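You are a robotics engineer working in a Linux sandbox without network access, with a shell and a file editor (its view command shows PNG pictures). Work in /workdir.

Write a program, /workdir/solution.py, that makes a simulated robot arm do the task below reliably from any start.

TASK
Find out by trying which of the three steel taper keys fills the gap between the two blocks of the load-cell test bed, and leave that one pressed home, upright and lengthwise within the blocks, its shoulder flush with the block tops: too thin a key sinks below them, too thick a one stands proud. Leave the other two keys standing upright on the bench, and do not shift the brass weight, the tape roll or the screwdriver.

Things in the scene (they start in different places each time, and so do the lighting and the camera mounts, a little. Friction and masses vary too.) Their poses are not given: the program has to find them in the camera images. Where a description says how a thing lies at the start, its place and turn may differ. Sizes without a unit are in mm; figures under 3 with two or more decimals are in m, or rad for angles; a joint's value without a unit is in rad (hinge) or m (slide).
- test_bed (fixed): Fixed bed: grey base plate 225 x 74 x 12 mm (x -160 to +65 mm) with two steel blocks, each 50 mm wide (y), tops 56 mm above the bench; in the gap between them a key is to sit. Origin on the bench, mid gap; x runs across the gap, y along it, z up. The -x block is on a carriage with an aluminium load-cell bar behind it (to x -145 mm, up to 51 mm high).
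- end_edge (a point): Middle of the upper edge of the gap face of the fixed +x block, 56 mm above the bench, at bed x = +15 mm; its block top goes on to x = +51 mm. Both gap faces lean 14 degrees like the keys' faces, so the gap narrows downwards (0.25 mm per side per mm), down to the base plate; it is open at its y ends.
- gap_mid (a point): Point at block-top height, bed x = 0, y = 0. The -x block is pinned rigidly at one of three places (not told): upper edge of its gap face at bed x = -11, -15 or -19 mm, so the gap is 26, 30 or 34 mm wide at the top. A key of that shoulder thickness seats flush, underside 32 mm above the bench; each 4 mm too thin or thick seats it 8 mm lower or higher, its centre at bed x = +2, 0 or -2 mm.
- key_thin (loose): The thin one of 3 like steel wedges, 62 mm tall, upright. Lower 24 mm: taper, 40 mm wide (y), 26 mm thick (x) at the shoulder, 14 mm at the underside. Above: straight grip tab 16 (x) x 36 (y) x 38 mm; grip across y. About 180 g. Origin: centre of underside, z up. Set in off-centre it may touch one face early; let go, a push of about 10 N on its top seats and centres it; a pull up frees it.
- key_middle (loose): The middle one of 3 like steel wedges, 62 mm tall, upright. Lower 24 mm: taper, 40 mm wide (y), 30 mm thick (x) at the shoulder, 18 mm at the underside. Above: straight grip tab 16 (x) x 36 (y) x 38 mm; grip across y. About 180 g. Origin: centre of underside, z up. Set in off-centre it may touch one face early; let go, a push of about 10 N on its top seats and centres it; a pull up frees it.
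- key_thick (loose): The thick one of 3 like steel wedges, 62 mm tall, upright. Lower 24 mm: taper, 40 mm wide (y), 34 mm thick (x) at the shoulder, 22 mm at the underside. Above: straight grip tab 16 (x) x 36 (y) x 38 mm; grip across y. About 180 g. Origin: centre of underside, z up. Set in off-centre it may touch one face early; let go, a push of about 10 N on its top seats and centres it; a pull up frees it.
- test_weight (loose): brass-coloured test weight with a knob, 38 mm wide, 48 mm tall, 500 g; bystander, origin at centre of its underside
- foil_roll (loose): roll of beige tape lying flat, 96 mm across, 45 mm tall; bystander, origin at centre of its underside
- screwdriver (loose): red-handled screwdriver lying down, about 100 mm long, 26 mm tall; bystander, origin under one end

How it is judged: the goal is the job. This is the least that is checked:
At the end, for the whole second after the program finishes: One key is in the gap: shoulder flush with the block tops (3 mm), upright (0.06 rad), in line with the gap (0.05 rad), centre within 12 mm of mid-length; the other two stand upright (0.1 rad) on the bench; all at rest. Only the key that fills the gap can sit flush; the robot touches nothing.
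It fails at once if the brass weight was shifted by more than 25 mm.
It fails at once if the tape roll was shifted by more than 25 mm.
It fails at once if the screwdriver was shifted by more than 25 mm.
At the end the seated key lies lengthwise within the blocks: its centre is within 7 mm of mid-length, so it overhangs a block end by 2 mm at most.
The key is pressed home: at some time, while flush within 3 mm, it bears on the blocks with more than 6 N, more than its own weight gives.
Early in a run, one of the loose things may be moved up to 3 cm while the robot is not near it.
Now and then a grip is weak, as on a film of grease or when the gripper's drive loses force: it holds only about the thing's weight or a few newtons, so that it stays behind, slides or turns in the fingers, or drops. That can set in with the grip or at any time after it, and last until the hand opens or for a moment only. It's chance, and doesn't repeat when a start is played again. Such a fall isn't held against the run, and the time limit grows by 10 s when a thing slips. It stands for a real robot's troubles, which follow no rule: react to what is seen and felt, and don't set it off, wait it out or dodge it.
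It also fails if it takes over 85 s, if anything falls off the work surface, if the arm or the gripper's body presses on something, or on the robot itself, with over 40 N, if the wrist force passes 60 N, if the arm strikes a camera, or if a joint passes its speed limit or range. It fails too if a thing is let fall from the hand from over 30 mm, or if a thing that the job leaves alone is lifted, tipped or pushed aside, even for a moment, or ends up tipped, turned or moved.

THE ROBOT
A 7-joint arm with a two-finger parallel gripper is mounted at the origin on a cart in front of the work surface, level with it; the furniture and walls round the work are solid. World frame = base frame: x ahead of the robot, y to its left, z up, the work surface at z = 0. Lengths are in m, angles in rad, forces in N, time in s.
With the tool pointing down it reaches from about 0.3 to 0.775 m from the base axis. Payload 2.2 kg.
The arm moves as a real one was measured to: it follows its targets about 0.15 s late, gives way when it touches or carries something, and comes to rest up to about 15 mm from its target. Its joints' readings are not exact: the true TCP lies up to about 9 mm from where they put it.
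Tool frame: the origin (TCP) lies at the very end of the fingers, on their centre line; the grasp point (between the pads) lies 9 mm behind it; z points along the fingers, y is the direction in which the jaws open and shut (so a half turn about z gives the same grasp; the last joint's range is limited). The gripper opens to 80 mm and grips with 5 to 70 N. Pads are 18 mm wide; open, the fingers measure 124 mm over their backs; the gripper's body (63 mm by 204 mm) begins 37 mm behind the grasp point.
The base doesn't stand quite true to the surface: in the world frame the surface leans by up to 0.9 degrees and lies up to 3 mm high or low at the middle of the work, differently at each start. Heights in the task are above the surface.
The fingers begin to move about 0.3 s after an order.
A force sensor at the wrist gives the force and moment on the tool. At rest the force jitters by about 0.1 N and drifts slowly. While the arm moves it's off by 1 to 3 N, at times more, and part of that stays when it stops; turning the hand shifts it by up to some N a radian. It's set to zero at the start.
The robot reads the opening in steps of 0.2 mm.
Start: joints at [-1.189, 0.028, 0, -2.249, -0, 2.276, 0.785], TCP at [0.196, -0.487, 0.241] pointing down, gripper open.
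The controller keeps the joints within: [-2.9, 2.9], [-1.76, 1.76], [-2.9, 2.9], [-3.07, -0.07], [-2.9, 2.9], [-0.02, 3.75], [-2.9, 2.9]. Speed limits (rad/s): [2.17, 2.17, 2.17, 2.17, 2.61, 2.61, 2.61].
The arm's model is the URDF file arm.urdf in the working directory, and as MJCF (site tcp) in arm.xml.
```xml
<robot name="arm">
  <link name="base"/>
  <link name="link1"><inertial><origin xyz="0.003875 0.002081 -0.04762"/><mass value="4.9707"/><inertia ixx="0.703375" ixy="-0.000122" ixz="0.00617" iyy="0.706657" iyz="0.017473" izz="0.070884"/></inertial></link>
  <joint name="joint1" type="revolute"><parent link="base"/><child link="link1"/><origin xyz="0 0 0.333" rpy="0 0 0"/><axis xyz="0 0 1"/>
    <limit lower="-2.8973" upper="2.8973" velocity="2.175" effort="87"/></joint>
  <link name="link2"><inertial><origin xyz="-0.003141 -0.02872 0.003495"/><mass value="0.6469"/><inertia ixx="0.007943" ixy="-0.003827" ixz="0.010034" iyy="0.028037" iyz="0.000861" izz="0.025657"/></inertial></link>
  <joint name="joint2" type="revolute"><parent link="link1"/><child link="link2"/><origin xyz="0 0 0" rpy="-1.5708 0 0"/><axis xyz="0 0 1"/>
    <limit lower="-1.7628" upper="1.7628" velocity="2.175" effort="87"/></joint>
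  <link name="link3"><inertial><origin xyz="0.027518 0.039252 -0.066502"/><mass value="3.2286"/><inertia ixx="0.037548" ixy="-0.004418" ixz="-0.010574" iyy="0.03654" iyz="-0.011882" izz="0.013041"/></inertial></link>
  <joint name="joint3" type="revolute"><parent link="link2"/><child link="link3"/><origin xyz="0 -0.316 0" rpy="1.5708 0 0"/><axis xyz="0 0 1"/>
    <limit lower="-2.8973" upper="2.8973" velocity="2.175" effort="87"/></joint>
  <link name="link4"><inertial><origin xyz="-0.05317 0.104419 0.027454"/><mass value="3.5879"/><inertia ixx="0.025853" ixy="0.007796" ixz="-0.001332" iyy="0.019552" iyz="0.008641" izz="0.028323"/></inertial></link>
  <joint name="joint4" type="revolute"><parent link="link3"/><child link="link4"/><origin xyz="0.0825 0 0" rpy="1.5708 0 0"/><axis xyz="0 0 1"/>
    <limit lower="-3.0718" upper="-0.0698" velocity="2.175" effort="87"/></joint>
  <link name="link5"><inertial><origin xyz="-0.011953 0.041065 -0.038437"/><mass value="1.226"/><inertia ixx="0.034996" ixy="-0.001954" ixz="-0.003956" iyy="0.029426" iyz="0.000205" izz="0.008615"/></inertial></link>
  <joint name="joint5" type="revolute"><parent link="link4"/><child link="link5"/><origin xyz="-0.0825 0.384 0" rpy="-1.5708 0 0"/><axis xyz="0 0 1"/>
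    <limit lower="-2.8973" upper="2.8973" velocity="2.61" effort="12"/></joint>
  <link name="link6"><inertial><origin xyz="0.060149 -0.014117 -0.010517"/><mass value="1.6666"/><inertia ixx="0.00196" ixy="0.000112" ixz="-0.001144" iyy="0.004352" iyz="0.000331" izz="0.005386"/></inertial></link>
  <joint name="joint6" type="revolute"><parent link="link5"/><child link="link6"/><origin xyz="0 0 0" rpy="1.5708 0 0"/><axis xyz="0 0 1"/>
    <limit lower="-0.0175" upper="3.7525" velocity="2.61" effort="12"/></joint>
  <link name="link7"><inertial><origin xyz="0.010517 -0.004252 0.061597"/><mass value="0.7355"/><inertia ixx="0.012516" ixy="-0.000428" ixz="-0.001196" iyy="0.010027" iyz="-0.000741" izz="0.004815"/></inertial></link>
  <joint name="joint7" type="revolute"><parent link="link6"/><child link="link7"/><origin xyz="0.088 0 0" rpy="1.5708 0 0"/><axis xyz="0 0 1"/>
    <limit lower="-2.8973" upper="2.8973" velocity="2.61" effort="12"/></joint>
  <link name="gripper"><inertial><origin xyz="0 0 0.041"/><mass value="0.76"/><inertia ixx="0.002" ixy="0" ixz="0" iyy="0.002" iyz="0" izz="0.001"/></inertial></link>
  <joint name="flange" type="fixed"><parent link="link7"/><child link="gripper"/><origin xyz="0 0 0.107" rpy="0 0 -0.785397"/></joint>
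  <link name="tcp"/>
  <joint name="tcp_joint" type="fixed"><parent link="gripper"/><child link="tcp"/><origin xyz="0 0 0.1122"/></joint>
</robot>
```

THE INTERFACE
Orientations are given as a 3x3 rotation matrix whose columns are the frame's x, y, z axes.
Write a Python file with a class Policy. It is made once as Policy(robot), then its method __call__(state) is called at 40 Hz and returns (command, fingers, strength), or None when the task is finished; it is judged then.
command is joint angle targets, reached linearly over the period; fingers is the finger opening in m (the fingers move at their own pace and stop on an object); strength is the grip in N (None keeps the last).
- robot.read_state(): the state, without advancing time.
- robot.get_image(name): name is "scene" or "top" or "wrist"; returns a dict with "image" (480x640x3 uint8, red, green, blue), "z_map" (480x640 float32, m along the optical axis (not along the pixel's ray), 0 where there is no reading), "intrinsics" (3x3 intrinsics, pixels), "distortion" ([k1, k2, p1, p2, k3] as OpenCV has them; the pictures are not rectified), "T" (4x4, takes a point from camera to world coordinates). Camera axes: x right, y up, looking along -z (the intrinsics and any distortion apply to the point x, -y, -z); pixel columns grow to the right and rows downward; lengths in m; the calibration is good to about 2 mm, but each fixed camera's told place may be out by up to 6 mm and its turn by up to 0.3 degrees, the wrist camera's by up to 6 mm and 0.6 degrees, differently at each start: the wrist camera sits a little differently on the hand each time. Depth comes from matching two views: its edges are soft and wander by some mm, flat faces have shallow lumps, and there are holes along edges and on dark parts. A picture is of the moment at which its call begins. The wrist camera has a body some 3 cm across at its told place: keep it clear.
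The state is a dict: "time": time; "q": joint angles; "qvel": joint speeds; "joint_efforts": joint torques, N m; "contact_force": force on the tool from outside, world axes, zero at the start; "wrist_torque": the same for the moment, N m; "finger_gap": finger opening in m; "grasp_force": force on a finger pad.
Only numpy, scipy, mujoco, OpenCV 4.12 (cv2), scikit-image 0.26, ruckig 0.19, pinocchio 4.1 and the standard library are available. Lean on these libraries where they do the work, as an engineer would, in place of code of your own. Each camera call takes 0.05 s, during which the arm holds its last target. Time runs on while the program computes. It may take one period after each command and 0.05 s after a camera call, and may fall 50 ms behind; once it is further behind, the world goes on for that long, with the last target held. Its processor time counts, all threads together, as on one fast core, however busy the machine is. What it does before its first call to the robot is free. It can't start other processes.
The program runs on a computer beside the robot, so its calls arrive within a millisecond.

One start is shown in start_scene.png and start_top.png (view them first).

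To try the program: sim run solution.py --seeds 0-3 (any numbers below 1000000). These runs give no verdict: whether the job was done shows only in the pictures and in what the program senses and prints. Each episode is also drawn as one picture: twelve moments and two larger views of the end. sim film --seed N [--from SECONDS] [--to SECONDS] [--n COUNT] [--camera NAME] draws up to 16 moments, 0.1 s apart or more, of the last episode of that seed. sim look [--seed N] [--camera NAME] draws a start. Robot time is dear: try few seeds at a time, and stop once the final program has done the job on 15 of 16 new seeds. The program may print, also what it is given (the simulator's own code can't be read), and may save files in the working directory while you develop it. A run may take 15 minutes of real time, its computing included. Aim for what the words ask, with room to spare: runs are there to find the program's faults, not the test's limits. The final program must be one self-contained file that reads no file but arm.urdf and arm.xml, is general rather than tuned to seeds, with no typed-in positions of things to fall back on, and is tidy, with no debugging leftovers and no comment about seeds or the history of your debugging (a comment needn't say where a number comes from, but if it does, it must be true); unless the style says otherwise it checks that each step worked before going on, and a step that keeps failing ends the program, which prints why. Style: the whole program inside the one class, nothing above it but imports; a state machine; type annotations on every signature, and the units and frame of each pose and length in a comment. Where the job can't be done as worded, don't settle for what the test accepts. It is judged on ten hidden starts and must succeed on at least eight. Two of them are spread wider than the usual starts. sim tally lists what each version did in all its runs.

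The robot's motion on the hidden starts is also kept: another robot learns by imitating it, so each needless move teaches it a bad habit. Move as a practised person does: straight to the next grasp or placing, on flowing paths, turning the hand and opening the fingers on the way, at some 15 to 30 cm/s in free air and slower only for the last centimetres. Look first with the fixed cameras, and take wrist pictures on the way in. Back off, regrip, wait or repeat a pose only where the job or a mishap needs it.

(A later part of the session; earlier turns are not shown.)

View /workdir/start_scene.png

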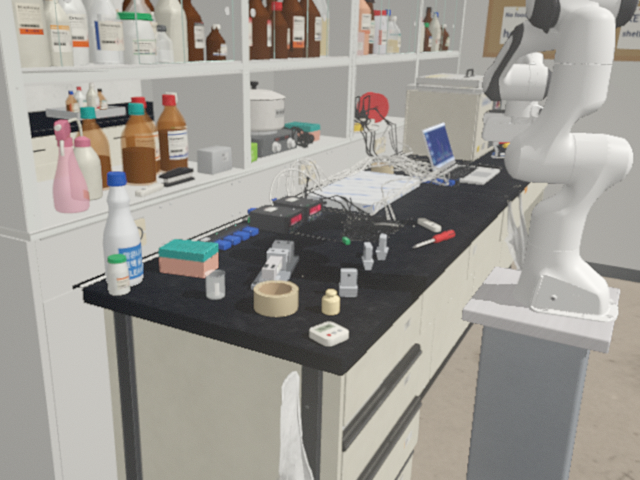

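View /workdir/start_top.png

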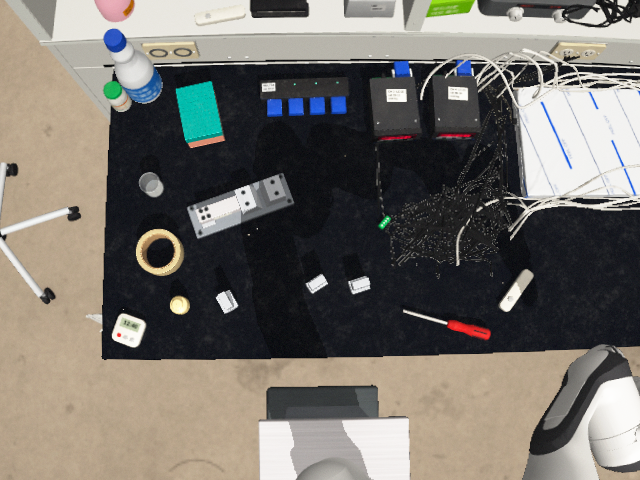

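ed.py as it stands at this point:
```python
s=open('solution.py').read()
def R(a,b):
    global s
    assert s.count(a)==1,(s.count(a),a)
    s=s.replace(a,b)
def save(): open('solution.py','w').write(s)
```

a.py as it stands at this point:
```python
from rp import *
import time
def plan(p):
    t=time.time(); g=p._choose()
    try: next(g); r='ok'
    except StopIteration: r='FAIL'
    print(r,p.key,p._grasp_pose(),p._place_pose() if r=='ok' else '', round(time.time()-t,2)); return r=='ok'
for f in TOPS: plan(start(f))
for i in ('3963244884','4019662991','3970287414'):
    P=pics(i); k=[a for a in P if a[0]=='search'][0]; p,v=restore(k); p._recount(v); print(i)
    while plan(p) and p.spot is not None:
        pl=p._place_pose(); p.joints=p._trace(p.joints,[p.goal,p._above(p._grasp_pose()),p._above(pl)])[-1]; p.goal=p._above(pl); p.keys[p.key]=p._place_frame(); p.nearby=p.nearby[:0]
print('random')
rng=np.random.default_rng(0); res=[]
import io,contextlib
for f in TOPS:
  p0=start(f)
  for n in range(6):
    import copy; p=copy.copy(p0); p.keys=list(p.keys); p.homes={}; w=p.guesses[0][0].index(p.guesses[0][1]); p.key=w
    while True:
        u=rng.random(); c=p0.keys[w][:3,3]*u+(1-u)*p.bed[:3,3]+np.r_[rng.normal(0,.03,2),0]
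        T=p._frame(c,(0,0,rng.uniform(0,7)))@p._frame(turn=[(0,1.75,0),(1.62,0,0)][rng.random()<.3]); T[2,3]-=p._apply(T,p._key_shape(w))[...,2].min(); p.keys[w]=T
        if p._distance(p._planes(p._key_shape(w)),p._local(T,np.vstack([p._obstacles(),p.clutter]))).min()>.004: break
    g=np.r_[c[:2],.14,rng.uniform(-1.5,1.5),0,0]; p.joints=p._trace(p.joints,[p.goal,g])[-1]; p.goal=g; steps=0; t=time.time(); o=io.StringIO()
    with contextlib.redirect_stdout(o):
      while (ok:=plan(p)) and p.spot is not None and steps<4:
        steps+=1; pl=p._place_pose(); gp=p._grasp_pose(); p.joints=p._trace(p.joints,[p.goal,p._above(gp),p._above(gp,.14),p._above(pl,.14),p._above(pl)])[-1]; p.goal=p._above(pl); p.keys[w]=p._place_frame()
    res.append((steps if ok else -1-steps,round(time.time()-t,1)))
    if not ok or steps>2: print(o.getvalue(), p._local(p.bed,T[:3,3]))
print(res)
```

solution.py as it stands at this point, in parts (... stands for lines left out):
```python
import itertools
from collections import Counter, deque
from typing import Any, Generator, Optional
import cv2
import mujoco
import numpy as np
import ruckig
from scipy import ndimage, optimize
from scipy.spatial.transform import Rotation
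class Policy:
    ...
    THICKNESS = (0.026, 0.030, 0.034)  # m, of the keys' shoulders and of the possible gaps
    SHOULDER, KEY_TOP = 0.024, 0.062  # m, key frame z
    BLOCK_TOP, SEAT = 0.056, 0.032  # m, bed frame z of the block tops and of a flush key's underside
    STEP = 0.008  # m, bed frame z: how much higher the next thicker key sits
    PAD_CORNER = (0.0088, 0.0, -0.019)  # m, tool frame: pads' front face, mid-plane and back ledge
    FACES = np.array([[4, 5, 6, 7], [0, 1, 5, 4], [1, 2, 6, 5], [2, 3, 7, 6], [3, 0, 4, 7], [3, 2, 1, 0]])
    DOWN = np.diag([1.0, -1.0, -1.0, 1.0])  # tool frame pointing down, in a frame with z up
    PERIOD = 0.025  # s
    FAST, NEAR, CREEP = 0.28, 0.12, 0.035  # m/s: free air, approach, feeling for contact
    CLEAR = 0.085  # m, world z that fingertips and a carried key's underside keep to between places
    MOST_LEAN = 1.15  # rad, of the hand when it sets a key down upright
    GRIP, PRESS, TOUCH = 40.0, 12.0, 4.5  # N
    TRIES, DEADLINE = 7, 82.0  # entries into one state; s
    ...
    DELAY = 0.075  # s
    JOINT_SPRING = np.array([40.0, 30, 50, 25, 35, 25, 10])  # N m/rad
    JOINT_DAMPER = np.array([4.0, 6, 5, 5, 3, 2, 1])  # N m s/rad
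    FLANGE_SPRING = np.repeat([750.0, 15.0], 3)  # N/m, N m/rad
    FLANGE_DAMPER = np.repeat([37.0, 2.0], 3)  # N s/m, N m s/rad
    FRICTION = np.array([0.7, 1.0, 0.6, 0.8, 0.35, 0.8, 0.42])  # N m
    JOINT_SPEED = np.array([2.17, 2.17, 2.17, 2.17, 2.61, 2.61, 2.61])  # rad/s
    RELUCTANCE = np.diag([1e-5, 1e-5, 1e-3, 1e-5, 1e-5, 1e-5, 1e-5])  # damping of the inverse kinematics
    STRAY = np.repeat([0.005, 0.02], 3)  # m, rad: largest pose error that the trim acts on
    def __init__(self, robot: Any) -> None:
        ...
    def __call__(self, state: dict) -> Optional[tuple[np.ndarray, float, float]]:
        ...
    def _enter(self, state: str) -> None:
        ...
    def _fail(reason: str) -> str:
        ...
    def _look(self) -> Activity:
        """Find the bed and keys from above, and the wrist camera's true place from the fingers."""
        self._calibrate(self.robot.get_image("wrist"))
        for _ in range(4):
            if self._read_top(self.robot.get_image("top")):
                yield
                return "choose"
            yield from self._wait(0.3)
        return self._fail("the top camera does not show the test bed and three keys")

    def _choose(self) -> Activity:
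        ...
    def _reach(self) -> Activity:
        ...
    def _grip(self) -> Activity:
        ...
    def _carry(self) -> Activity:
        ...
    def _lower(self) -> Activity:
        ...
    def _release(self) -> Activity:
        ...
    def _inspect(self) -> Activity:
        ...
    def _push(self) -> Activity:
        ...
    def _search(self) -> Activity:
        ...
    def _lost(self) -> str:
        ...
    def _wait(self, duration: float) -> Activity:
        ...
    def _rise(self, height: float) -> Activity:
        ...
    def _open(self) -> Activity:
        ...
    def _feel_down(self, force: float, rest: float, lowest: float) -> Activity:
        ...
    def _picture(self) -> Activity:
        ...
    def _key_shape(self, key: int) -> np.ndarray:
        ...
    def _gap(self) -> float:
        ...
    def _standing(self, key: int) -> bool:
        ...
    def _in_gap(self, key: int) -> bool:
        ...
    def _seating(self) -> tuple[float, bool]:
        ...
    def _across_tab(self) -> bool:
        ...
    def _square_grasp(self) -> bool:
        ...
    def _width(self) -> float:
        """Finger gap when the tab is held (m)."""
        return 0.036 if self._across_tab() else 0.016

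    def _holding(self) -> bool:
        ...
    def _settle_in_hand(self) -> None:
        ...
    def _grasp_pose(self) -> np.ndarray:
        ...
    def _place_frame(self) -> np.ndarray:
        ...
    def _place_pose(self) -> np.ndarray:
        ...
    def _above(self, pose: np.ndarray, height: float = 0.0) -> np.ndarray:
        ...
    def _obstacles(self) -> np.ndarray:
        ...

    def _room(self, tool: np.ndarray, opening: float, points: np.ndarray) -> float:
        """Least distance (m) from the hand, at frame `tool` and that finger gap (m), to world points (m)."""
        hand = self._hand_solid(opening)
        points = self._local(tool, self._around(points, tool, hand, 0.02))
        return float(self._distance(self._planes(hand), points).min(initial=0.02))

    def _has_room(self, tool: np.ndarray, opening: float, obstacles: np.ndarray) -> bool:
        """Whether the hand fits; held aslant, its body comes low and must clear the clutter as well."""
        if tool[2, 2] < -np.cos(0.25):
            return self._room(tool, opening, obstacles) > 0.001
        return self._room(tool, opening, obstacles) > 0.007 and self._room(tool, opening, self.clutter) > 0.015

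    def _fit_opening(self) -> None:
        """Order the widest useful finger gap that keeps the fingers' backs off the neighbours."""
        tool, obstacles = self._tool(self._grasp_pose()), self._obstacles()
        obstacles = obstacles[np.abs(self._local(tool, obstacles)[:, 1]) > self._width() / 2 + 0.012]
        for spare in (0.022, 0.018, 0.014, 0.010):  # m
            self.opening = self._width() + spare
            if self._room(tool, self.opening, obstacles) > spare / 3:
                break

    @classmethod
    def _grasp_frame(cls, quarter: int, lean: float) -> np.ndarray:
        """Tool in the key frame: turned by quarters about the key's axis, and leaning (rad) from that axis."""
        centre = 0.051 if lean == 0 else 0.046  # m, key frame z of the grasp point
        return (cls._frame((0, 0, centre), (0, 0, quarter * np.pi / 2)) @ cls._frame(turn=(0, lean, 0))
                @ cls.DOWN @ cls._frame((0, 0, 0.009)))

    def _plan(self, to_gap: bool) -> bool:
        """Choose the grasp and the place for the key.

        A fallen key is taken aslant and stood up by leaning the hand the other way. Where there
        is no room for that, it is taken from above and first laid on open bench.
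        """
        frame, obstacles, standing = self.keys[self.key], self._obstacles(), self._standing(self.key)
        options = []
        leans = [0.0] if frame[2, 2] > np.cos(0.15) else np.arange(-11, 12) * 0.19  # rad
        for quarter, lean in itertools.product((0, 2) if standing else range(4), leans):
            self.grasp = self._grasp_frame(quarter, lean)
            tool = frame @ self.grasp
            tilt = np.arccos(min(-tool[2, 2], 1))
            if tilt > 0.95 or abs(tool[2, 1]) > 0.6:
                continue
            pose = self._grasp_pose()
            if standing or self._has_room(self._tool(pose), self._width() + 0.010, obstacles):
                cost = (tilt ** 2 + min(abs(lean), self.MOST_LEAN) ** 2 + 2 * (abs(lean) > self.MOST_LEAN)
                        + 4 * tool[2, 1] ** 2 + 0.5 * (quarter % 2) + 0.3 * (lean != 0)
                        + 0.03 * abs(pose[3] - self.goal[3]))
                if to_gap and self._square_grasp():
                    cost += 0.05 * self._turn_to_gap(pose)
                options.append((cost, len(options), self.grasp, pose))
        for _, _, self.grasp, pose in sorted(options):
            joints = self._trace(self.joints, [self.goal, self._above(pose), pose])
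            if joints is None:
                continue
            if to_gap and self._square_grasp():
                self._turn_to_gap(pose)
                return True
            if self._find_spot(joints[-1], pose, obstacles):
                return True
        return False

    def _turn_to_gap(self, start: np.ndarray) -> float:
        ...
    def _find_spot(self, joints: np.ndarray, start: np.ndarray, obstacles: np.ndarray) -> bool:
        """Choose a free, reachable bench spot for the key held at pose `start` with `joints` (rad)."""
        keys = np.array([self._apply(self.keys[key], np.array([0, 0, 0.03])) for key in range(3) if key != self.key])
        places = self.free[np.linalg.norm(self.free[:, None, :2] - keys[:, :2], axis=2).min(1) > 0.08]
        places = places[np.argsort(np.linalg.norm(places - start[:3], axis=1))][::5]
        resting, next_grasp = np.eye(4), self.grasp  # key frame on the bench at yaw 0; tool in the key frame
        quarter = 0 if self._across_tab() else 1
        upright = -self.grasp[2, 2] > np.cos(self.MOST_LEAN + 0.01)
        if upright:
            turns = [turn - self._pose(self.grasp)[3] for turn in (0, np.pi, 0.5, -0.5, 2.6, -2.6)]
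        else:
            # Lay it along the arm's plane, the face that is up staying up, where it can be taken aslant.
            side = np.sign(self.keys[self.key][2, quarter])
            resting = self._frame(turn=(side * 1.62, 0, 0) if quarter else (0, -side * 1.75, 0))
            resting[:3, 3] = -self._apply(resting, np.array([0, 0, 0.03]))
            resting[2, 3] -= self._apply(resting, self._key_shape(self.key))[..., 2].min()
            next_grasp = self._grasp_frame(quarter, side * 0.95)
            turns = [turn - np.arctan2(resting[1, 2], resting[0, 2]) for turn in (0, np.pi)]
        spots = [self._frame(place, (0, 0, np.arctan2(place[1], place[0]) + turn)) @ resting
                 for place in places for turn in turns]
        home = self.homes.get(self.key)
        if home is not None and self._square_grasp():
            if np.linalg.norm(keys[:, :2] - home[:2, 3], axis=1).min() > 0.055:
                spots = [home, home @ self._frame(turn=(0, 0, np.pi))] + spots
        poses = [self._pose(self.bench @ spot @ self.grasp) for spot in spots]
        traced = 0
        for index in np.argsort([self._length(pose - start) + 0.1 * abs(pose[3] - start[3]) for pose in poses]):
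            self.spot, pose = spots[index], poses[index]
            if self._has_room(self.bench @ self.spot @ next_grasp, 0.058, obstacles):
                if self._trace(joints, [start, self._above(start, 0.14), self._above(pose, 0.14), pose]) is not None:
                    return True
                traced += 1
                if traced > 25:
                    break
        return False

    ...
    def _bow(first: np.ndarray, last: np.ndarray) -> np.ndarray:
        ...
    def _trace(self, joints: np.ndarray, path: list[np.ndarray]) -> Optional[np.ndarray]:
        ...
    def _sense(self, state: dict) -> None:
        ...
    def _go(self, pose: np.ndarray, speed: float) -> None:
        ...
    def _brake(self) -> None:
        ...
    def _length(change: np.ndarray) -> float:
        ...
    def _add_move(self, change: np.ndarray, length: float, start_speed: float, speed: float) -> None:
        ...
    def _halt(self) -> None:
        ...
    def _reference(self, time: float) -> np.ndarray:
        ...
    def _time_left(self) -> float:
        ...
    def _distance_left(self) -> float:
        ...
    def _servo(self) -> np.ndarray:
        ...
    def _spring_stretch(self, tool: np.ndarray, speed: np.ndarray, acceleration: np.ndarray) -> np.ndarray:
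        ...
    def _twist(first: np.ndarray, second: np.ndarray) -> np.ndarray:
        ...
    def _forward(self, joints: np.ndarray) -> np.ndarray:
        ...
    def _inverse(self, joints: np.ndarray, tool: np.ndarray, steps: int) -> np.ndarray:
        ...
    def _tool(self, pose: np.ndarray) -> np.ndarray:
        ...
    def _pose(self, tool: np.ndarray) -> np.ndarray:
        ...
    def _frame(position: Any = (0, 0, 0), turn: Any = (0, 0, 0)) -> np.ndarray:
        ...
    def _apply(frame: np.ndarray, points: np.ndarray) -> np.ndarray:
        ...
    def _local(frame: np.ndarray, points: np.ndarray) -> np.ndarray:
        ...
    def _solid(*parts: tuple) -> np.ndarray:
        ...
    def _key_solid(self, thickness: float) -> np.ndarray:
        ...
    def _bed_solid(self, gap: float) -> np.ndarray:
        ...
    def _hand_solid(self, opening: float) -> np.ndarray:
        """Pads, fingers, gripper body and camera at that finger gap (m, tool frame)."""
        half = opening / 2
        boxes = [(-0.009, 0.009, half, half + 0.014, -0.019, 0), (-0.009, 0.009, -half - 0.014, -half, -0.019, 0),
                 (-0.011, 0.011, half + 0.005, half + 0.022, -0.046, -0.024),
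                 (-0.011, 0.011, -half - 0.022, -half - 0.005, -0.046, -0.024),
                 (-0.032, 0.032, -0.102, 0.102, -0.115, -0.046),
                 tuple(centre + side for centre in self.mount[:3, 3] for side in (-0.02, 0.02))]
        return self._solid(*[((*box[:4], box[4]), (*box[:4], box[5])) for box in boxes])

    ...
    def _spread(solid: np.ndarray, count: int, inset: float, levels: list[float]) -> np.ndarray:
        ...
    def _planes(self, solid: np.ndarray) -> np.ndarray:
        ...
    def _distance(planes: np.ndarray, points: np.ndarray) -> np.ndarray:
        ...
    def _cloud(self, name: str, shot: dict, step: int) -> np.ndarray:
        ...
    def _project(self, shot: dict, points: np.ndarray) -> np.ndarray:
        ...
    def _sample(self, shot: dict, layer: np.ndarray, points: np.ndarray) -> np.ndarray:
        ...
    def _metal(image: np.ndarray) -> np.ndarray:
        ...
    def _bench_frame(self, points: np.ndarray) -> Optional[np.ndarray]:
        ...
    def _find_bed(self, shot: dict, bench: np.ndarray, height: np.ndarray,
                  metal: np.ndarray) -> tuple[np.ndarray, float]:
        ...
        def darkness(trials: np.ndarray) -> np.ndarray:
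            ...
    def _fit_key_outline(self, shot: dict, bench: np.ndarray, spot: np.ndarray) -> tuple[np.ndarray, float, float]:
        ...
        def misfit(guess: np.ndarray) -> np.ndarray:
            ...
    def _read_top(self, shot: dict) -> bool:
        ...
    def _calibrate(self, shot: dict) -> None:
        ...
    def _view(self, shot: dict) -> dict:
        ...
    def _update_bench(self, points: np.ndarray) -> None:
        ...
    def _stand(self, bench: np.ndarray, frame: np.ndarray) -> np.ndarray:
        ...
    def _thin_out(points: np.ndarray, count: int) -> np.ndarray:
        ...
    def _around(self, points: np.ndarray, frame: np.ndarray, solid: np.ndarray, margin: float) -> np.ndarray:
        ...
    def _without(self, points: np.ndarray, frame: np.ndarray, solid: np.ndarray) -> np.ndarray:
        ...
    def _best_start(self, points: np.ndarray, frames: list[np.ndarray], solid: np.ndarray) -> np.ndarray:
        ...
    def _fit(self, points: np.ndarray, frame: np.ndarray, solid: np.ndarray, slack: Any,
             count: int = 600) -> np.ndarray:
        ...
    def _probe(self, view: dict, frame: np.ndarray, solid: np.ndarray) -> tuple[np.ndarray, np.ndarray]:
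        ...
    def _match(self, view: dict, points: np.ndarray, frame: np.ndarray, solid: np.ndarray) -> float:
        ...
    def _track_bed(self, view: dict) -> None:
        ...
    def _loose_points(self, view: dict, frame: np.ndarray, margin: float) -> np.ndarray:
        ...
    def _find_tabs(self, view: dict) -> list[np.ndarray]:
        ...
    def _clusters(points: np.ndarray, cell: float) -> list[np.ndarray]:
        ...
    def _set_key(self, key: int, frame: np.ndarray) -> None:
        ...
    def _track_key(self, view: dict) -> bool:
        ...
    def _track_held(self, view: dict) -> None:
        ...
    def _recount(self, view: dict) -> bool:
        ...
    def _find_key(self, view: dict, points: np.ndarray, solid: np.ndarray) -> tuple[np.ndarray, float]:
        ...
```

```bash
cd /workdir; python - <<'E'
from ed import *
R('''            if self._has_room(self.bench @ self.spot @ next_grasp, 0.058, obstacles):
                if self._trace(joints, [start, self._above(start, 0.14), self._above(pose, 0.14), pose]) is not None:
                    return True
                traced += 1
                if traced > 25:
                    break
''','''            tool = self.bench @ self.spot @ next_grasp
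            if self._has_room(tool, 0.058, obstacles):
                path = [start, self._above(start, 0.14), self._above(pose, 0.14), pose, self._pose(tool)]
                if self._trace(joints, path) is not None:
                    return True
                traced += 1
                if traced > 60:
                    break
''')
R('''        upright = -self.grasp[2, 2] > np.cos(self.MOST_LEAN + 0.01)
        if upright:
''','''        if -self.grasp[2, 2] > np.cos(self.MOST_LEAN):
''')
R("            next_grasp = self._grasp_frame(quarter, side * 0.95)\n","            next_grasp = self._grasp_frame(quarter, side * 0.95)\n            if next_grasp[:, 1] @ self.grasp[:, 1] < 0:\n                next_grasp = next_grasp @ self._frame(turn=(0, 0, np.pi))\n")
save()
t=open('a.py').read().replace("for f in TOPS: plan(start(f))\n","").replace("    while plan(p) and p.spot is not None:\n","    for _ in range(4):\n        if not (plan(p) and p.spot is not None): break\n")
open('a.py','w').write(t)
E
OMP_NUM_THREADS=1 timeout 300 python a.py | tail -80
```

```text
ok 0 [ 0.535  0.149  0.003 -1.034 -0.04   0.   ] [ 0.605 -0.051  0.002  3.057 -0.04   0.   ] 0.2
ok 0 [ 0.605 -0.051  0.003  3.057 -0.04   0.   ] [ 0.615 -0.041  0.002  3.075 -0.04   0.   ] 0.92
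ok 0 [ 0.615 -0.041  0.003  3.075 -0.04   0.   ] [ 0.605 -0.031  0.002  3.091 -0.04   0.   ] 0.9
ok 0 [ 0.605 -0.031  0.003  3.091 -0.04   0.   ] [ 0.595 -0.021  0.002  3.107 -0.04   0.   ] 0.9
ok 0 [ 0.595 -0.021  0.003  3.107 -0.04   0.   ] [ 0.585 -0.021  0.002  3.107 -0.04   0.   ] 0.91
 [ 0.094 -0.093  0.019]
ok 0 [ 0.483  0.134  0.003  0.018 -0.04   0.   ] [ 0.605 -0.062  0.002  3.04  -0.04   0.   ] 0.13
ok 0 [ 0.605 -0.062  0.003  3.04  -0.04   0.   ] [ 0.585 -0.041  0.002  3.072 -0.04   0.   ] 0.66
ok 0 [ 0.585 -0.041  0.003  3.072 -0.04   0.   ] [ 0.595 -0.031  0.002  3.09  -0.04   0.   ] 0.88
ok 0 [ 0.595 -0.031  0.003  3.09  -0.04   0.   ] [ 0.585 -0.021  0.002  3.107 -0.04   0.   ] 0.88
ok 0 [ 0.585 -0.021  0.003  3.107 -0.04   0.   ] [ 0.575 -0.021  0.002  3.106 -0.04   0.   ] 0.9
 [ 0.077 -0.128  0.019]
ok 0 [ 0.505  0.096  0.003  0.477 -0.04   0.   ] [ 0.605 -0.062  0.002  3.04  -0.04   0.   ] 0.16
ok 0 [ 0.605 -0.062  0.003  3.04  -0.04   0.   ] [ 0.585 -0.041  0.002  3.072 -0.04   0.   ] 0.67
ok 0 [ 0.585 -0.041  0.003  3.072 -0.04   0.   ] [ 0.595 -0.031  0.002  3.09  -0.04   0.   ] 0.89
ok 0 [ 0.595 -0.031  0.003  3.09  -0.04   0.   ] [ 0.585 -0.021  0.002  3.107 -0.04   0.   ] 0.89
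ok 0 [ 0.585 -0.021  0.003  3.107 -0.04   0.   ] [ 0.575 -0.021  0.002  3.106 -0.04   0.   ] 0.89
 [ 0.091 -0.107  0.019]
ok 2 [ 0.453  0.161  0.004  0.936 -0.04   0.   ] [ 0.442 -0.37   0.004  2.445 -0.04   0.   ] 0.11
ok 2 [ 0.442 -0.37   0.004  2.445 -0.04   0.   ] [ 0.452 -0.38   0.004  2.442 -0.04   0.   ] 0.42
ok 2 [ 0.452 -0.38   0.004  2.442 -0.04   0.   ] [ 0.452 -0.37   0.004  2.456 -0.04   0.   ] 0.42
ok 2 [ 0.452 -0.37   0.004  2.456 -0.04   0.   ] [ 0.462 -0.38   0.004  2.453 -0.04   0.   ] 0.42
ok 2 [ 0.462 -0.38   0.004  2.453 -0.04   0.   ] [ 0.452 -0.38   0.004  2.442 -0.04   0.   ] 0.42
 [-0.145 -0.098  0.021]
Giving up: there is no way for the hand to pick up a key and bring it to its place
FAIL 2 [0.469 0.18  0.009 3.003 0.8   0.   ]  0.16
 [-0.116 -0.077  0.021]
ok 2 [ 0.474  0.27   0.004 -1.202 -0.04   0.   ] [ 0.452 -0.38   0.004  2.442 -0.04   0.   ] 0.16
ok 2 [ 0.452 -0.38   0.004  2.442 -0.04   0.   ] [ 0.452 -0.37   0.004  2.456 -0.04   0.   ] 0.41
ok 2 [ 0.452 -0.37   0.004  2.456 -0.04   0.   ] [ 0.462 -0.38   0.004  2.453 -0.04   0.   ] 0.41
ok 2 [ 0.462 -0.38   0.004  2.453 -0.04   0.   ] [ 0.452 -0.38   0.004  2.442 -0.04   0.   ] 0.4
ok 2 [ 0.452 -0.38   0.004  2.442 -0.04   0.   ] [ 0.452 -0.37   0.004  2.456 -0.04   0.   ] 0.43
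 [-0.173 -0.08   0.021]
ok 2 [0.49  0.128 0.01  0.661 0.09  0.   ] [ 0.627 -0.072  0.01   3.027  0.09   0.   ] 0.14
ok 2 [ 0.625 -0.072  0.01   3.027 -0.1    0.   ] [ 0.625 -0.072  0.01   3.027 -0.1    0.   ] 0.22
ok 2 [ 0.625 -0.072  0.01   3.027 -0.1    0.   ] [ 0.625 -0.072  0.01   3.027 -0.1    0.   ] 0.21
ok 2 [ 0.625 -0.072  0.01   3.027 -0.1    0.   ] [ 0.625 -0.072  0.01   3.027 -0.1    0.   ] 0.21
ok 2 [ 0.625 -0.072  0.01   3.027 -0.1    0.   ] [ 0.625 -0.072  0.01   3.027 -0.1    0.   ] 0.21
 [-0.094 -0.062  0.021]
Giving up: there is no way for the hand to pick up a key and bring it to its place
FAIL 2 [ 0.551  0.034  0.036 -0.222 -0.155 -1.481]  0.01
 [-0.014 -0.066  0.019]
ok 2 [0.441 0.24  0.003 1.576 0.04  0.   ] [0.394 0.197 0.002 0.464 0.04  0.   ] 0.03
ok 2 [0.394 0.197 0.003 0.464 0.04  0.   ] [0.374 0.187 0.002 0.464 0.04  0.   ] 0.82
ok 2 [0.374 0.187 0.003 0.464 0.04  0.   ] [0.374 0.197 0.002 0.486 0.04  0.   ] 0.81
ok 2 [0.374 0.197 0.003 0.486 0.04  0.   ] [0.384 0.176 0.002 0.431 0.04  0.   ] 0.81
ok 2 [0.384 0.176 0.003 0.431 0.04  0.   ] [0.384 0.187 0.002 0.453 0.04  0.   ] 0.83
 [-0.125 -0.241  0.019]
ok 2 [0.454 0.205 0.003 0.264 0.04  0.   ] [0.444 0.176 0.002 0.376 0.04  0.   ] 0.03
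ok 2 [0.444 0.176 0.003 0.376 0.04  0.   ] [0.424 0.176 0.002 0.393 0.04  0.   ] 0.84
ok 2 [0.424 0.176 0.003 0.393 0.04  0.   ] [0.424 0.186 0.002 0.414 0.04  0.   ] 0.83
ok 2 [0.424 0.186 0.003 0.414 0.04  0.   ] [ 0.424  0.196  0.002  0.434  0.04  -0.   ] 0.82
ok 2 [ 0.424  0.196  0.003  0.434  0.04  -0.   ] [ 0.424  0.207  0.002  0.454  0.04  -0.   ] 0.83
 [-0.118 -0.271  0.019]
ok 2 [ 0.47   0.21   0.003  1.071 -0.04   0.   ] [ 0.525  0.165  0.002  3.446 -0.04   0.   ] 0.24
Giving up: there is no way for the hand to pick up a key and bring it to its place
FAIL 2 [0.52  0.163 0.008 0.304 0.61  0.   ]  0.59
 [-0.187 -0.2    0.019]
ok 1 [0.605 0.036 0.004 0.784 0.15  0.   ] [0.556 0.175 0.004 3.447 0.15  0.   ] 0.49
ok 1 [ 0.555  0.175  0.004  3.447 -0.04   0.   ] [ 0.565  0.175  0.004  3.441 -0.04   0.   ] 0.86
ok 1 [ 0.565  0.175  0.004  3.441 -0.04   0.   ] [ 0.565  0.175  0.004  3.441 -0.04   0.   ] 0.88
ok 1 [ 0.565  0.175  0.004  3.441 -0.04   0.   ] [ 0.565  0.175  0.004  3.441 -0.04   0.   ] 0.87
ok 1 [ 0.565  0.175  0.004  3.441 -0.04   0.   ] [ 0.565  0.175  0.004  3.441 -0.04   0.   ] 0.86
 [ 0.039 -0.061  0.021]
Giving up: there is no way for the hand to pick up a key and bring it to its place
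FAIL 1 [ 0.626  0.068  0.026  2.339 -0.568 -3.142]  0.01
 [ 0.02  -0.117  0.021]
ok 1 [ 0.529  0.105  0.004 -0.108 -0.04   0.   ] [ 0.565  0.01   0.004  3.16  -0.04   0.   ] 0.44
ok 1 [ 0.565  0.01   0.004  3.16  -0.04   0.   ] [ 0.565  0.021  0.004  3.178 -0.04   0.   ] 0.46
ok 1 [ 0.565  0.021  0.004  3.178 -0.04   0.   ] [ 0.565  0.021  0.004  3.178 -0.04   0.   ] 0.48
ok 1 [ 0.565  0.021  0.004  3.178 -0.04   0.   ] [ 0.565  0.021  0.004  3.178 -0.04   0.   ] 0.48
ok 1 [ 0.565  0.021  0.004  3.178 -0.04   0.   ] [ 0.565  0.021  0.004  3.178 -0.04   0.   ] 0.47
 [ 0.03  -0.133  0.021]
ok 1 [0.516 0.057 0.01  1.712 0.09  0.   ] [ 0.577 -0.051  0.01   3.053  0.09   0.   ] 0.07
ok 1 [ 0.577 -0.051  0.01   3.053  0.09   0.   ] [ 0.577 -0.031  0.01   3.088  0.09   0.   ] 0.83
ok 1 [ 0.577 -0.031  0.01   3.088  0.09   0.   ] [ 0.577 -0.041  0.01   3.07   0.09   0.   ] 0.86
ok 1 [ 0.577 -0.041  0.01   3.07   0.09   0.   ] [ 0.577 -0.051  0.01   3.053  0.09   0.   ] 0.85
ok 1 [ 0.577 -0.051  0.01   3.053  0.09   0.   ] [ 0.577 -0.031  0.01   3.088  0.09   0.   ] 0.85
 [ 0.047 -0.194  0.021]
[(4, 3.4), (-1, 0.0), (1, 0.1), (1, 0.1), (-1, 0.0), (4, 3.5), (4, 4.0), (-1, 0.0), (4, 3.5), (-1, 0.0), (-1, 0.0), (1, 0.1), (3, 1.7), (4, 3.4), (-1, 0.0), (-1, 0.0), (4, 3.5), (4, 3.4), (-1, 0.0), (4, 2.2), (2, 0.9), (2, 0.3), (2, 0.1), (-1, 0.0), (-1, 0.0), (-1, 0.0), (-1, 0.0), (-1, 0.0), (3, 1.2), (-1, 0.0), (4, 3.5), (1, 0.2), (1, 0.1), (-1, 0.0), (-1, 0.0), (-1, 0.0), (-1, 0.8), (-1, 0.0), (-1, 1.0), (-1, 0.0), (-1, 0.0), (-1, 0.0), (2, 0.9), (1, 0.1), (-1, 0.5), (-1, 0.0), (-1, 0.0), (2, 0.7), (4, 2.1), (-3, 0.4), (-1, 0.2), (4, 1.8), (-1, 0.5), (-1, 0.0), (-1, 0.0), (-1, 0.7), (1, 0.4), (4, 3.9), (1, 0.1), (-1, 0.0), (1, 0.1), (1, 0.1), (-1, 0.0), (4, 3.1), (1, 0.1), (-1, 0.0), (1, 0.3), (4, 3.8), (4, 3.5), (1, 0.1), (1, 0.1), (4, 3.5), (2, 0.2), (4, 1.8), (-1, 0.2), (4, 1.8), (4, 1.0), (2, 0.2), (-1, 0.0), (1, 0.4), (4, 3.3), (4, 3.4), (1, 0.1), (-2, 0.8), (1, 0.5), (2, 0.1),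 (4, 4.0), (-1, 0.0), (4, 2.3), (4, 3.5)]
```

```bash
cd /workdir; python - <<'E'
import ed
from ed import R,save
def between(a,b,new):
    i=ed.s.index(a); j=ed.s.index(b,i); ed.s=ed.s[:i]+new+ed.s[j:]
between('    def _has_room(','    def _fit_opening','''    def _has_room(self, tool: np.ndarray, opening: float, obstacles: np.ndarray) -> bool:
        """Whether the hand fits; held aslant, its body comes low and must clear the bench and clutter too."""
        if tool[2, 2] < -np.cos(0.25):
            return self._room(tool, opening, obstacles) > 0.002
        wrist = self._apply(tool, np.array([0, 0, -0.2]))  # m, world
        body = self._local(self.bench, self._apply(tool, self._hand_solid(opening)[4:]))  # m, bench frame
        return bool(0.36 < np.hypot(*wrist[:2]) < 0.72 and body[..., 2].min() > 0.008
                    and self._room(tool, opening, obstacles) > 0.007
                    and self._room(tool, opening, self.clutter) > 0.012)

''')
between('    @classmethod\n    def _grasp_frame','        for _, _, self.grasp, pose in sorted','''    def _grasp_frame(self, quarter: int, lean: float, shallow: float = 0.0) -> np.ndarray:
        """Tool in the key frame: turned by quarters about the key's axis, leaning (rad) from it, held back (m)."""
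        if abs(lean) > self.MOST_LEAN:
            centre = 0.04 if quarter % 2 else 0.022  # m, key frame z of the grasp point: near the centre of mass
        else:
            centre = 0.046 if lean else 0.051
        return (self._frame((0, 0, centre), (0, 0, quarter * np.pi / 2)) @ self._frame(turn=(0, lean, 0))
                @ self.DOWN @ self._frame((0, 0, 0.009 - shallow)))

    def _plan(self, to_gap: bool) -> bool:
        """Choose the grasp and the place for the key.

        A fallen key is taken aslant and stood up by leaning the hand the other way. Where there
        is no room for that, it is taken from above and first laid on open bench.
        """
        frame, obstacles, standing = self.keys[self.key], self._obstacles(), self._standing(self.key)
        options = []
        leans = [0.0] if frame[2, 2] > np.cos(0.15) else np.arange(-11, 12) * 0.19  # rad
        for quarter, lean, shallow in itertools.product((0, 2) if standing else range(4), leans, (0.0, 0.013)):
            self.grasp = self._grasp_frame(quarter, lean, shallow)
            tool, lying = frame @ self.grasp, abs(lean) > self.MOST_LEAN
            tilt = np.arccos(min(-tool[2, 2], 1))
            if tilt > 0.95 or abs(tool[2, 1]) > 0.6 or (shallow and not lying):
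                continue
            pose = self._grasp_pose()
            if standing or self._has_room(self._tool(pose), self._width() + 0.010, obstacles):
                cost = (tilt ** 2 + (4 if lying else lean ** 2) + 4 * tool[2, 1] ** 2 + 0.5 * (quarter % 2)
                        + 0.3 * (lean != 0) + 20 * shallow + 0.03 * abs(pose[3] - self.goal[3]))
                if to_gap and self._square_grasp():
                    cost += 0.05 * self._turn_to_gap(pose)
                options.append((cost, len(options), self.grasp, pose))
''')
between('        places = places[np.argsort(np.linalg.norm(places - start','        home = self.homes.get','''        places = places[np.argsort(np.linalg.norm(places - start[:3], axis=1))][::7]
        resting, tightest = np.eye(4), self.grasp  # key frame on the bench at yaw 0; tool in the key frame
        if -self.grasp[2, 2] < np.cos(self.MOST_LEAN):
            # The face that is up stays up, and the spot must leave room to take the key aslant from there.
            quarter = 0 if self._across_tab() else 1
            side = np.sign(self.keys[self.key][2, quarter])
            resting = self._frame(turn=(side * 1.62, 0, 0) if quarter else (0, -side * 1.75, 0))
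            resting[:3, 3] = -self._apply(resting, np.array([0, 0, 0.03]))
            resting[2, 3] -= self._apply(resting, self._key_shape(self.key))[..., 2].min()
            tightest = self._grasp_frame(quarter + 2 * (side > 0), 0.01 - self.MOST_LEAN)
        spots = [self._frame(place, (0, 0, yaw)) @ resting for place in places for yaw in np.arange(12) * np.pi / 6]
''')
R("tool = self.bench @ self.spot @ next_grasp\n            if self._has_room(tool, 0.058, obstacles):\n                path = [start, self._above(start, 0.14), self._above(pose, 0.14), pose, self._pose(tool)]",
  "tool = self.bench @ self.spot @ tightest\n            if self._has_room(tool, 0.058, obstacles) and self._has_room(self._tool(pose), 0.058, obstacles):\n                path = [start, self._above(start, 0.14), self._above(pose, 0.14), pose, self._pose(tool)]")
R("if traced > 60:","if traced > 25:")
R("for side in (-0.02, 0.02))","for side in (-0.017, 0.017))")
R('''        """Finger gap when the tab is held (m)."""
        return 0.036 if self._across_tab() else 0.016
''','''        """Finger gap (m) when the key is held."""
        if not self._across_tab():
            return 0.016
        return 0.036 if self._square_grasp() or self.grasp[2, 3] > 0.03 else 0.04
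''')
save()
t=open('a.py').read().replace("if not ok or steps>2: print(o.getvalue(), p._local(p.bed,T[:3,3]))","if not ok or steps>2: print(o.getvalue(), p._local(p.bed,T[:3,3]),T[2,:3],[np.linalg.norm(k[:2,3]-T[:2,3]).round(3) for k in p.keys])")
open('a.py','w').write(t)
E
OMP_NUM_THREADS=1 timeout 600 python a.py | tail -90
```

```text
ok 0 [ 0.588  0.06   0.006  0.    -0.04   0.   ] [ 0.588  0.06   0.006  0.    -0.04   0.   ] 0.18
 [-0.012 -0.058  0.019] [-0.984  0.    -0.178] [np.float64(0.027), np.float64(0.178), np.float64(0.206)]
ok 0 [ 0.522 -0.069  0.01  -1.505 -0.09  -0.   ] [ 0.59  -0.061  0.01  -1.571 -0.09   0.   ] 0.25
ok 0 [ 0.59  -0.061  0.01  -1.571 -0.09   0.   ] [ 0.665 -0.129  0.01  -2.094 -0.09   0.   ] 0.27
ok 0 [ 0.665 -0.129  0.01  -2.094 -0.09   0.   ] [ 0.655 -0.139  0.01  -2.094 -0.09   0.   ] 0.25
ok 0 [ 0.655 -0.139  0.01  -2.094 -0.09   0.   ] [ 0.665 -0.139  0.01  -2.094 -0.09   0.   ] 0.25
ok 0 [ 0.665 -0.139  0.01  -2.094 -0.09   0.   ] [ 0.655 -0.149  0.01  -2.094 -0.09   0.   ] 0.26
 [ 0.03  -0.166  0.021] [ 0.     0.999 -0.049] [np.float64(0.182), np.float64(0.076), np.float64(0.24)]
ok 0 [ 0.637 -0.066  0.023  2.034  0.09   0.   ] [ 0.635 -0.088  0.023  2.094  0.09   0.   ] 0.27
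ok 0 [ 0.635 -0.088  0.01   2.094 -0.1    0.   ] [ 0.635 -0.098  0.01   2.094 -0.1    0.   ] 0.26
ok 0 [ 0.635 -0.099  0.01   2.094  0.09   0.   ] [ 0.57  -0.061  0.01   1.571  0.09   0.   ] 0.26
ok 0 [ 0.57  -0.061  0.01   1.571  0.09   0.   ] [ 0.65  -0.171  0.01   1.571  0.09   0.   ] 0.26
ok 0 [ 0.65  -0.17   0.012  1.571 -0.67   0.   ] [ 0.51   0.043  0.041  1.571  0.95  -0.   ] 0.06
 [ 0.051 -0.069  0.021] [ 0.     0.999 -0.049] [np.float64(0.104), np.float64(0.175), np.float64(0.264)]
Giving up: there is no way for the hand to pick up a key and bring it to its place
FAIL 0 [ 0.59   0.116  0.036  4.013 -0.155 -1.481]  0.01
 [-0.098 -0.104  0.021] [-0.984  0.    -0.178] [np.float64(0.0), np.float64(0.092), np.float64(0.061)]
ok 0 [ 0.477  0.037  0.021 -0.204 -0.04   0.   ] [ 0.497 -0.034  0.021 -0.524 -0.04   0.   ] 0.08
ok 0 [ 0.499 -0.035  0.008 -0.524 -0.23   0.   ] [ 0.435 -0.039  0.008 -1.047 -0.23   0.   ] 0.21
ok 0 [ 0.425 -0.021  0.008  2.094  0.61   0.   ] [ 0.416 -0.013  0.042  2.094 -1.14  -0.   ] 0.08
ok 0 [ 0.42  -0.02   0.042  2.094  0.     0.   ] [0.701 0.006 0.074 1.772 0.    0.   ] 0.0
 [-0.069 -0.194  0.021] [-0.984  0.    -0.178] [np.float64(0.094), np.float64(0.083), np.float64(0.07)]
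Giving up: there is no way for the hand to pick up a key and bring it to its place
FAIL 0 [ 0.631 -0.009  0.036  1.634 -0.155 -1.481]  0.01
 [-0.038 -0.083  0.021] [-0.984  0.    -0.178] [np.float64(0.0), np.float64(0.058), np.float64(0.117)]
ok 2 [ 0.575  0.141  0.019 -0.274  0.04   0.   ] [0.502 0.18  0.019 0.    0.04  0.   ] 0.08
ok 2 [0.502 0.18  0.006 0.    0.04  0.   ] [0.492 0.18  0.006 0.    0.04  0.   ] 0.45
ok 2 [0.492 0.18  0.006 0.    0.04  0.   ] [0.482 0.18  0.006 0.    0.04  0.   ] 0.44
ok 2 [0.482 0.18  0.006 0.    0.04  0.   ] [0.472 0.18  0.006 0.    0.04  0.   ] 0.44
ok 2 [0.472 0.18  0.006 0.    0.04  0.   ] [0.462 0.18  0.006 0.    0.04  0.   ] 0.47
 [-0.015 -0.13   0.019] [-0.984  0.    -0.178] [np.float64(0.106), np.float64(0.21), np.float64(0.109)]
ok 2 [0.512 0.067 0.023 1.799 0.09  0.   ] [0.44  0.13  0.023 1.571 0.09  0.   ] 0.08
ok 2 [0.44  0.129 0.01  1.571 0.09  0.   ] [0.44  0.119 0.01  1.571 0.09  0.   ] 0.3
ok 2 [0.44  0.119 0.01  1.571 0.09  0.   ] [0.42  0.129 0.01  1.571 0.09  0.   ] 0.31
ok 2 [ 0.42   0.131  0.013  1.571 -0.86   0.   ] [0.6   0.214 0.039 1.571 0.76  0.   ] 0.08
ok 2 [0.6   0.22  0.042 0.    0.    0.   ] [0.672 0.089 0.074 1.243 0.    0.   ] 0.0
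 [ 0.041 -0.165  0.021] [ 0.     0.999 -0.049] [np.float64(0.081), np.float64(0.202), np.float64(0.15)]
ok 0 [ 0.549  0.086  0.006 -1.621  0.04   0.   ] [ 0.6    0.038  0.006 -1.571  0.04   0.   ] 0.3
ok 0 [ 0.6    0.038  0.006 -1.571  0.04   0.   ] [ 0.6    0.048  0.006 -1.571  0.04   0.   ] 0.3
ok 0 [ 0.6    0.048  0.006 -1.571  0.04   0.   ] [ 0.6    0.048  0.006 -1.571  0.04   0.   ] 0.3
ok 0 [ 0.6    0.048  0.006 -1.571  0.04   0.   ] [ 0.6    0.048  0.006 -1.571  0.04   0.   ] 0.29
ok 0 [ 0.6    0.048  0.006 -1.571  0.04   0.   ] [ 0.6    0.048  0.006 -1.571  0.04   0.   ] 0.29
 [ 0.098 -0.099  0.019] [-0.984  0.    -0.178] [np.float64(0.062), np.float64(0.142), np.float64(0.194)]
ok 0 [ 0.506  0.135  0.006  0.018 -0.04   0.   ] [ 0.558  0.19   0.006  0.    -0.04   0.   ] 0.08
ok 0 [ 0.558  0.19   0.006  0.    -0.04   0.   ] [ 0.568  0.19   0.006  0.    -0.04   0.   ] 0.19
ok 0 [ 0.568  0.19   0.006  0.    -0.04   0.   ] [ 0.578  0.19   0.006  0.    -0.04   0.   ] 0.19
ok 0 [ 0.578  0.19   0.006  0.    -0.04   0.   ] [ 0.588  0.19   0.006  0.    -0.04   0.   ] 0.19
ok 0 [ 0.588  0.19   0.006  0.    -0.04   0.   ] [ 0.588  0.19   0.006  0.    -0.04   0.   ] 0.19
 [ 0.077 -0.128  0.019] [-0.984  0.    -0.178] [np.float64(0.099), np.float64(0.12), np.float64(0.205)]
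ok 0 [ 0.526  0.107  0.006  0.477 -0.04   0.   ] [ 0.588  0.17   0.006  0.    -0.04   0.   ] 0.09
ok 0 [ 0.588  0.17   0.006  0.    -0.04   0.   ] [ 0.588  0.17   0.006  0.    -0.04   0.   ] 0.19
ok 0 [ 0.588  0.17   0.006  0.    -0.04   0.   ] [ 0.588  0.17   0.006  0.    -0.04   0.   ] 0.2
ok 0 [ 0.588  0.17   0.006  0.    -0.04   0.   ] [ 0.588  0.17   0.006  0.    -0.04   0.   ] 0.2
ok 0 [ 0.588  0.17   0.006  0.    -0.04   0.   ] [ 0.588  0.17   0.006  0.    -0.04   0.   ] 0.2
 [ 0.091 -0.107  0.019] [-0.984  0.    -0.178] [np.float64(0.084), np.float64(0.136), np.float64(0.198)]
ok 2 [0.495 0.132 0.01  0.661 0.09  0.   ] [ 0.551 -0.035  0.01   0.524  0.09   0.   ] 0.07
ok 2 [ 0.551 -0.035  0.01   0.524  0.09   0.   ] [ 0.515 -0.049  0.01   1.047  0.09   0.   ] 0.09
ok 2 [ 0.515 -0.048  0.013  1.047 -0.86   0.   ] [0.397 0.185 0.039 1.047 0.76  0.   ] 0.05
ok 2 [0.4   0.19  0.042 2.618 0.    0.   ] [0.611 0.084 0.074 1.829 0.    0.   ] 0.0
 [-0.094 -0.062  0.021] [ 0.     0.999 -0.049] [np.float64(0.101), np.float64(0.331), np.float64(0.131)]
ok 2 [0.576 0.05  0.019 0.304 0.15  0.   ] [0.558 0.2   0.019 0.    0.15  0.   ] 0.09
ok 2 [ 0.558  0.2    0.006  0.    -0.04   0.   ] [ 0.568  0.2    0.006  0.    -0.04   0.   ] 0.18
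ok 2 [ 0.568  0.2    0.006  0.    -0.04   0.   ] [ 0.578  0.2    0.006  0.    -0.04   0.   ] 0.18
ok 2 [ 0.578  0.2    0.006  0.    -0.04   0.   ] [ 0.588  0.2    0.006  0.    -0.04   0.   ] 0.19
ok 2 [ 0.588  0.2    0.006  0.    -0.04   0.   ] [ 0.598  0.2    0.006  0.    -0.04   0.   ] 0.19
 [-0.014 -0.066  0.019] [-0.984  0.    -0.178] [np.float64(0.074), np.float64(0.143), np.float64(0.144)]
ok 2 [0.431 0.199 0.006 0.264 0.04  0.   ] [ 0.423  0.196  0.006  0.524  0.04  -0.   ] 0.07
ok 2 [ 0.423  0.196  0.006  0.524  0.04  -0.   ] [ 0.413  0.196  0.006  0.524  0.04  -0.   ] 0.41
ok 2 [ 0.413  0.196  0.006  0.524  0.04  -0.   ] [ 0.403  0.196  0.006  0.524  0.04  -0.   ] 0.42
ok 2 [ 0.403  0.196  0.006  0.524  0.04  -0.   ] [ 0.393  0.196  0.006  0.524  0.04  -0.   ] 0.42
ok 2 [ 0.393  0.196  0.006  0.524  0.04  -0.   ] [ 0.403  0.196  0.006  0.524  0.04  -0.   ] 0.41
 [-0.118 -0.271  0.019] [-0.984  0.    -0.178] [np.float64(0.17), np.float64(0.194), np.float64(0.037)]
ok 2 [ 0.482  0.231  0.006  1.071 -0.04   0.   ] [ 0.554  0.277  0.006  1.047 -0.04   0.   ] 0.13
ok 2 [ 0.554  0.277  0.006  1.047 -0.04   0.   ] [ 0.554  0.277  0.006  1.047 -0.04   0.   ] 0.15
ok 2 [ 0.554  0.277  0.006  1.047 -0.04   0.   ] [ 0.554  0.277  0.006  1.047 -0.04   0.   ] 0.15
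ok 2 [ 0.554  0.277  0.006  1.047 -0.04   0.   ] [ 0.554  0.277  0.006  1.047 -0.04   0.   ] 0.15
ok 2 [ 0.554  0.277  0.006  1.047 -0.04   0.   ] [ 0.554  0.277  0.006  1.047 -0.04   0.   ] 0.15
 [-0.187 -0.2    0.019] [-0.984  0.    -0.178] [np.float64(0.187), np.float64(0.245), np.float64(0.086)]
ok 1 [ 0.622  0.072  0.011 -0.802 -0.47  -0.   ] [ 0.562  0.193  0.011 -0.524 -0.47  -0.   ] 0.11
ok 1 [ 0.559  0.195  0.01  -0.524 -0.09  -0.   ] [ 0.569  0.185  0.01  -0.524 -0.09  -0.   ] 0.34
ok 1 [ 0.568  0.185  0.013  2.618 -0.86   0.   ] [0.645 0.167 0.039 2.618 0.76  0.   ] 0.21
ok 1 [0.64  0.17  0.042 1.047 0.    0.   ] [0.709 0.088 0.074 1.251 0.    0.   ] 0.0
 [ 0.02  -0.117  0.021] [ 0.     0.999 -0.049] [np.float64(0.174), np.float64(0.082), np.float64(0.189)]
ok 1 [ 0.552  0.102  0.008 -0.108 -0.04   0.   ] [ 0.608  0.12   0.008  0.    -0.04   0.   ] 0.19
ok 1 [ 0.608  0.12   0.008  0.    -0.04   0.   ] [ 0.618  0.12   0.008  0.    -0.04   0.   ] 0.19
ok 1 [ 0.618  0.12   0.008  0.    -0.04   0.   ] [ 0.628  0.12   0.008  0.    -0.04   0.   ] 0.2
ok 1 [ 0.628  0.12   0.008  0.    -0.04   0.   ] [ 0.618  0.11   0.008  0.    -0.04   0.   ] 0.19
ok 1 [ 0.618  0.11   0.008  0.    -0.04   0.   ] [ 0.628  0.11   0.008 -0.    -0.04   0.   ] 0.2
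 [ 0.03  -0.133  0.021] [-0.984  0.    -0.178] [np.float64(0.16), np.float64(0.067), np.float64(0.178)]
[(4, 1.5), (2, 0.2), (1, 0.1), (1, 0.1), (2, 0.2), (2, 0.4), (1, 0.2), (2, 0.1), (-3, 0.1), (4, 1.1), (4, 1.1), (1, 0.1), (2, 0.2), (4, 1.2), (2, 0.2), (2, 0.2), (2, 0.2), (4, 0.8), (4, 1.1), (2, 0.1), (2, 0.1), (2, 0.1), (2, 0.2), (2, 0.3), (2, 0.2), (2, 0.1), (2, 0.1), (2, 0.2), (4, 1.3), (4, 1.2), (1, 0.1), (2, 0.3), (1, 0.1), (4, 1.0), (2, 0.2), (-1, 0.0), (4, 0.8), (2, 0.2), (2, 0.2), (2, 0.2), (2, 0.2), (2, 0.2), (2, 0.1), (4, 1.3), (2, 0.1), (4, 0.9), (4, 0.5), (4, 0.8), (4, 0.8), (4, 1.3), (2, 0.1), (4, 1.1), (2, 0.1), (2, 0.3), (-1, 0.0), (2, 0.4), (2, 0.3), (3, 0.4), (1, 0.1), (-1, 0.0), (1, 0.1), (1, 0.1), (4, 1.9), (2, 0.3), (1, 0.1), (4, 0.8), (4, 1.5), (2, 0.2), (4, 0.8), (1, 0.1), (1, 0.1), (4, 0.9), (2, 0.1), (2, 0.1), (2, 0.1), (2, 0.1), (3, 0.2), (1, 0.1), (4, 0.8), (1, 0.1), (2, 0.2), (4, 1.7), (1, 0.1), (4, 0.7), (1, 0.2), (2, 0.2), (2, 0.2), (3, 0.7), (4, 1.0), (2, 0.2)]
```

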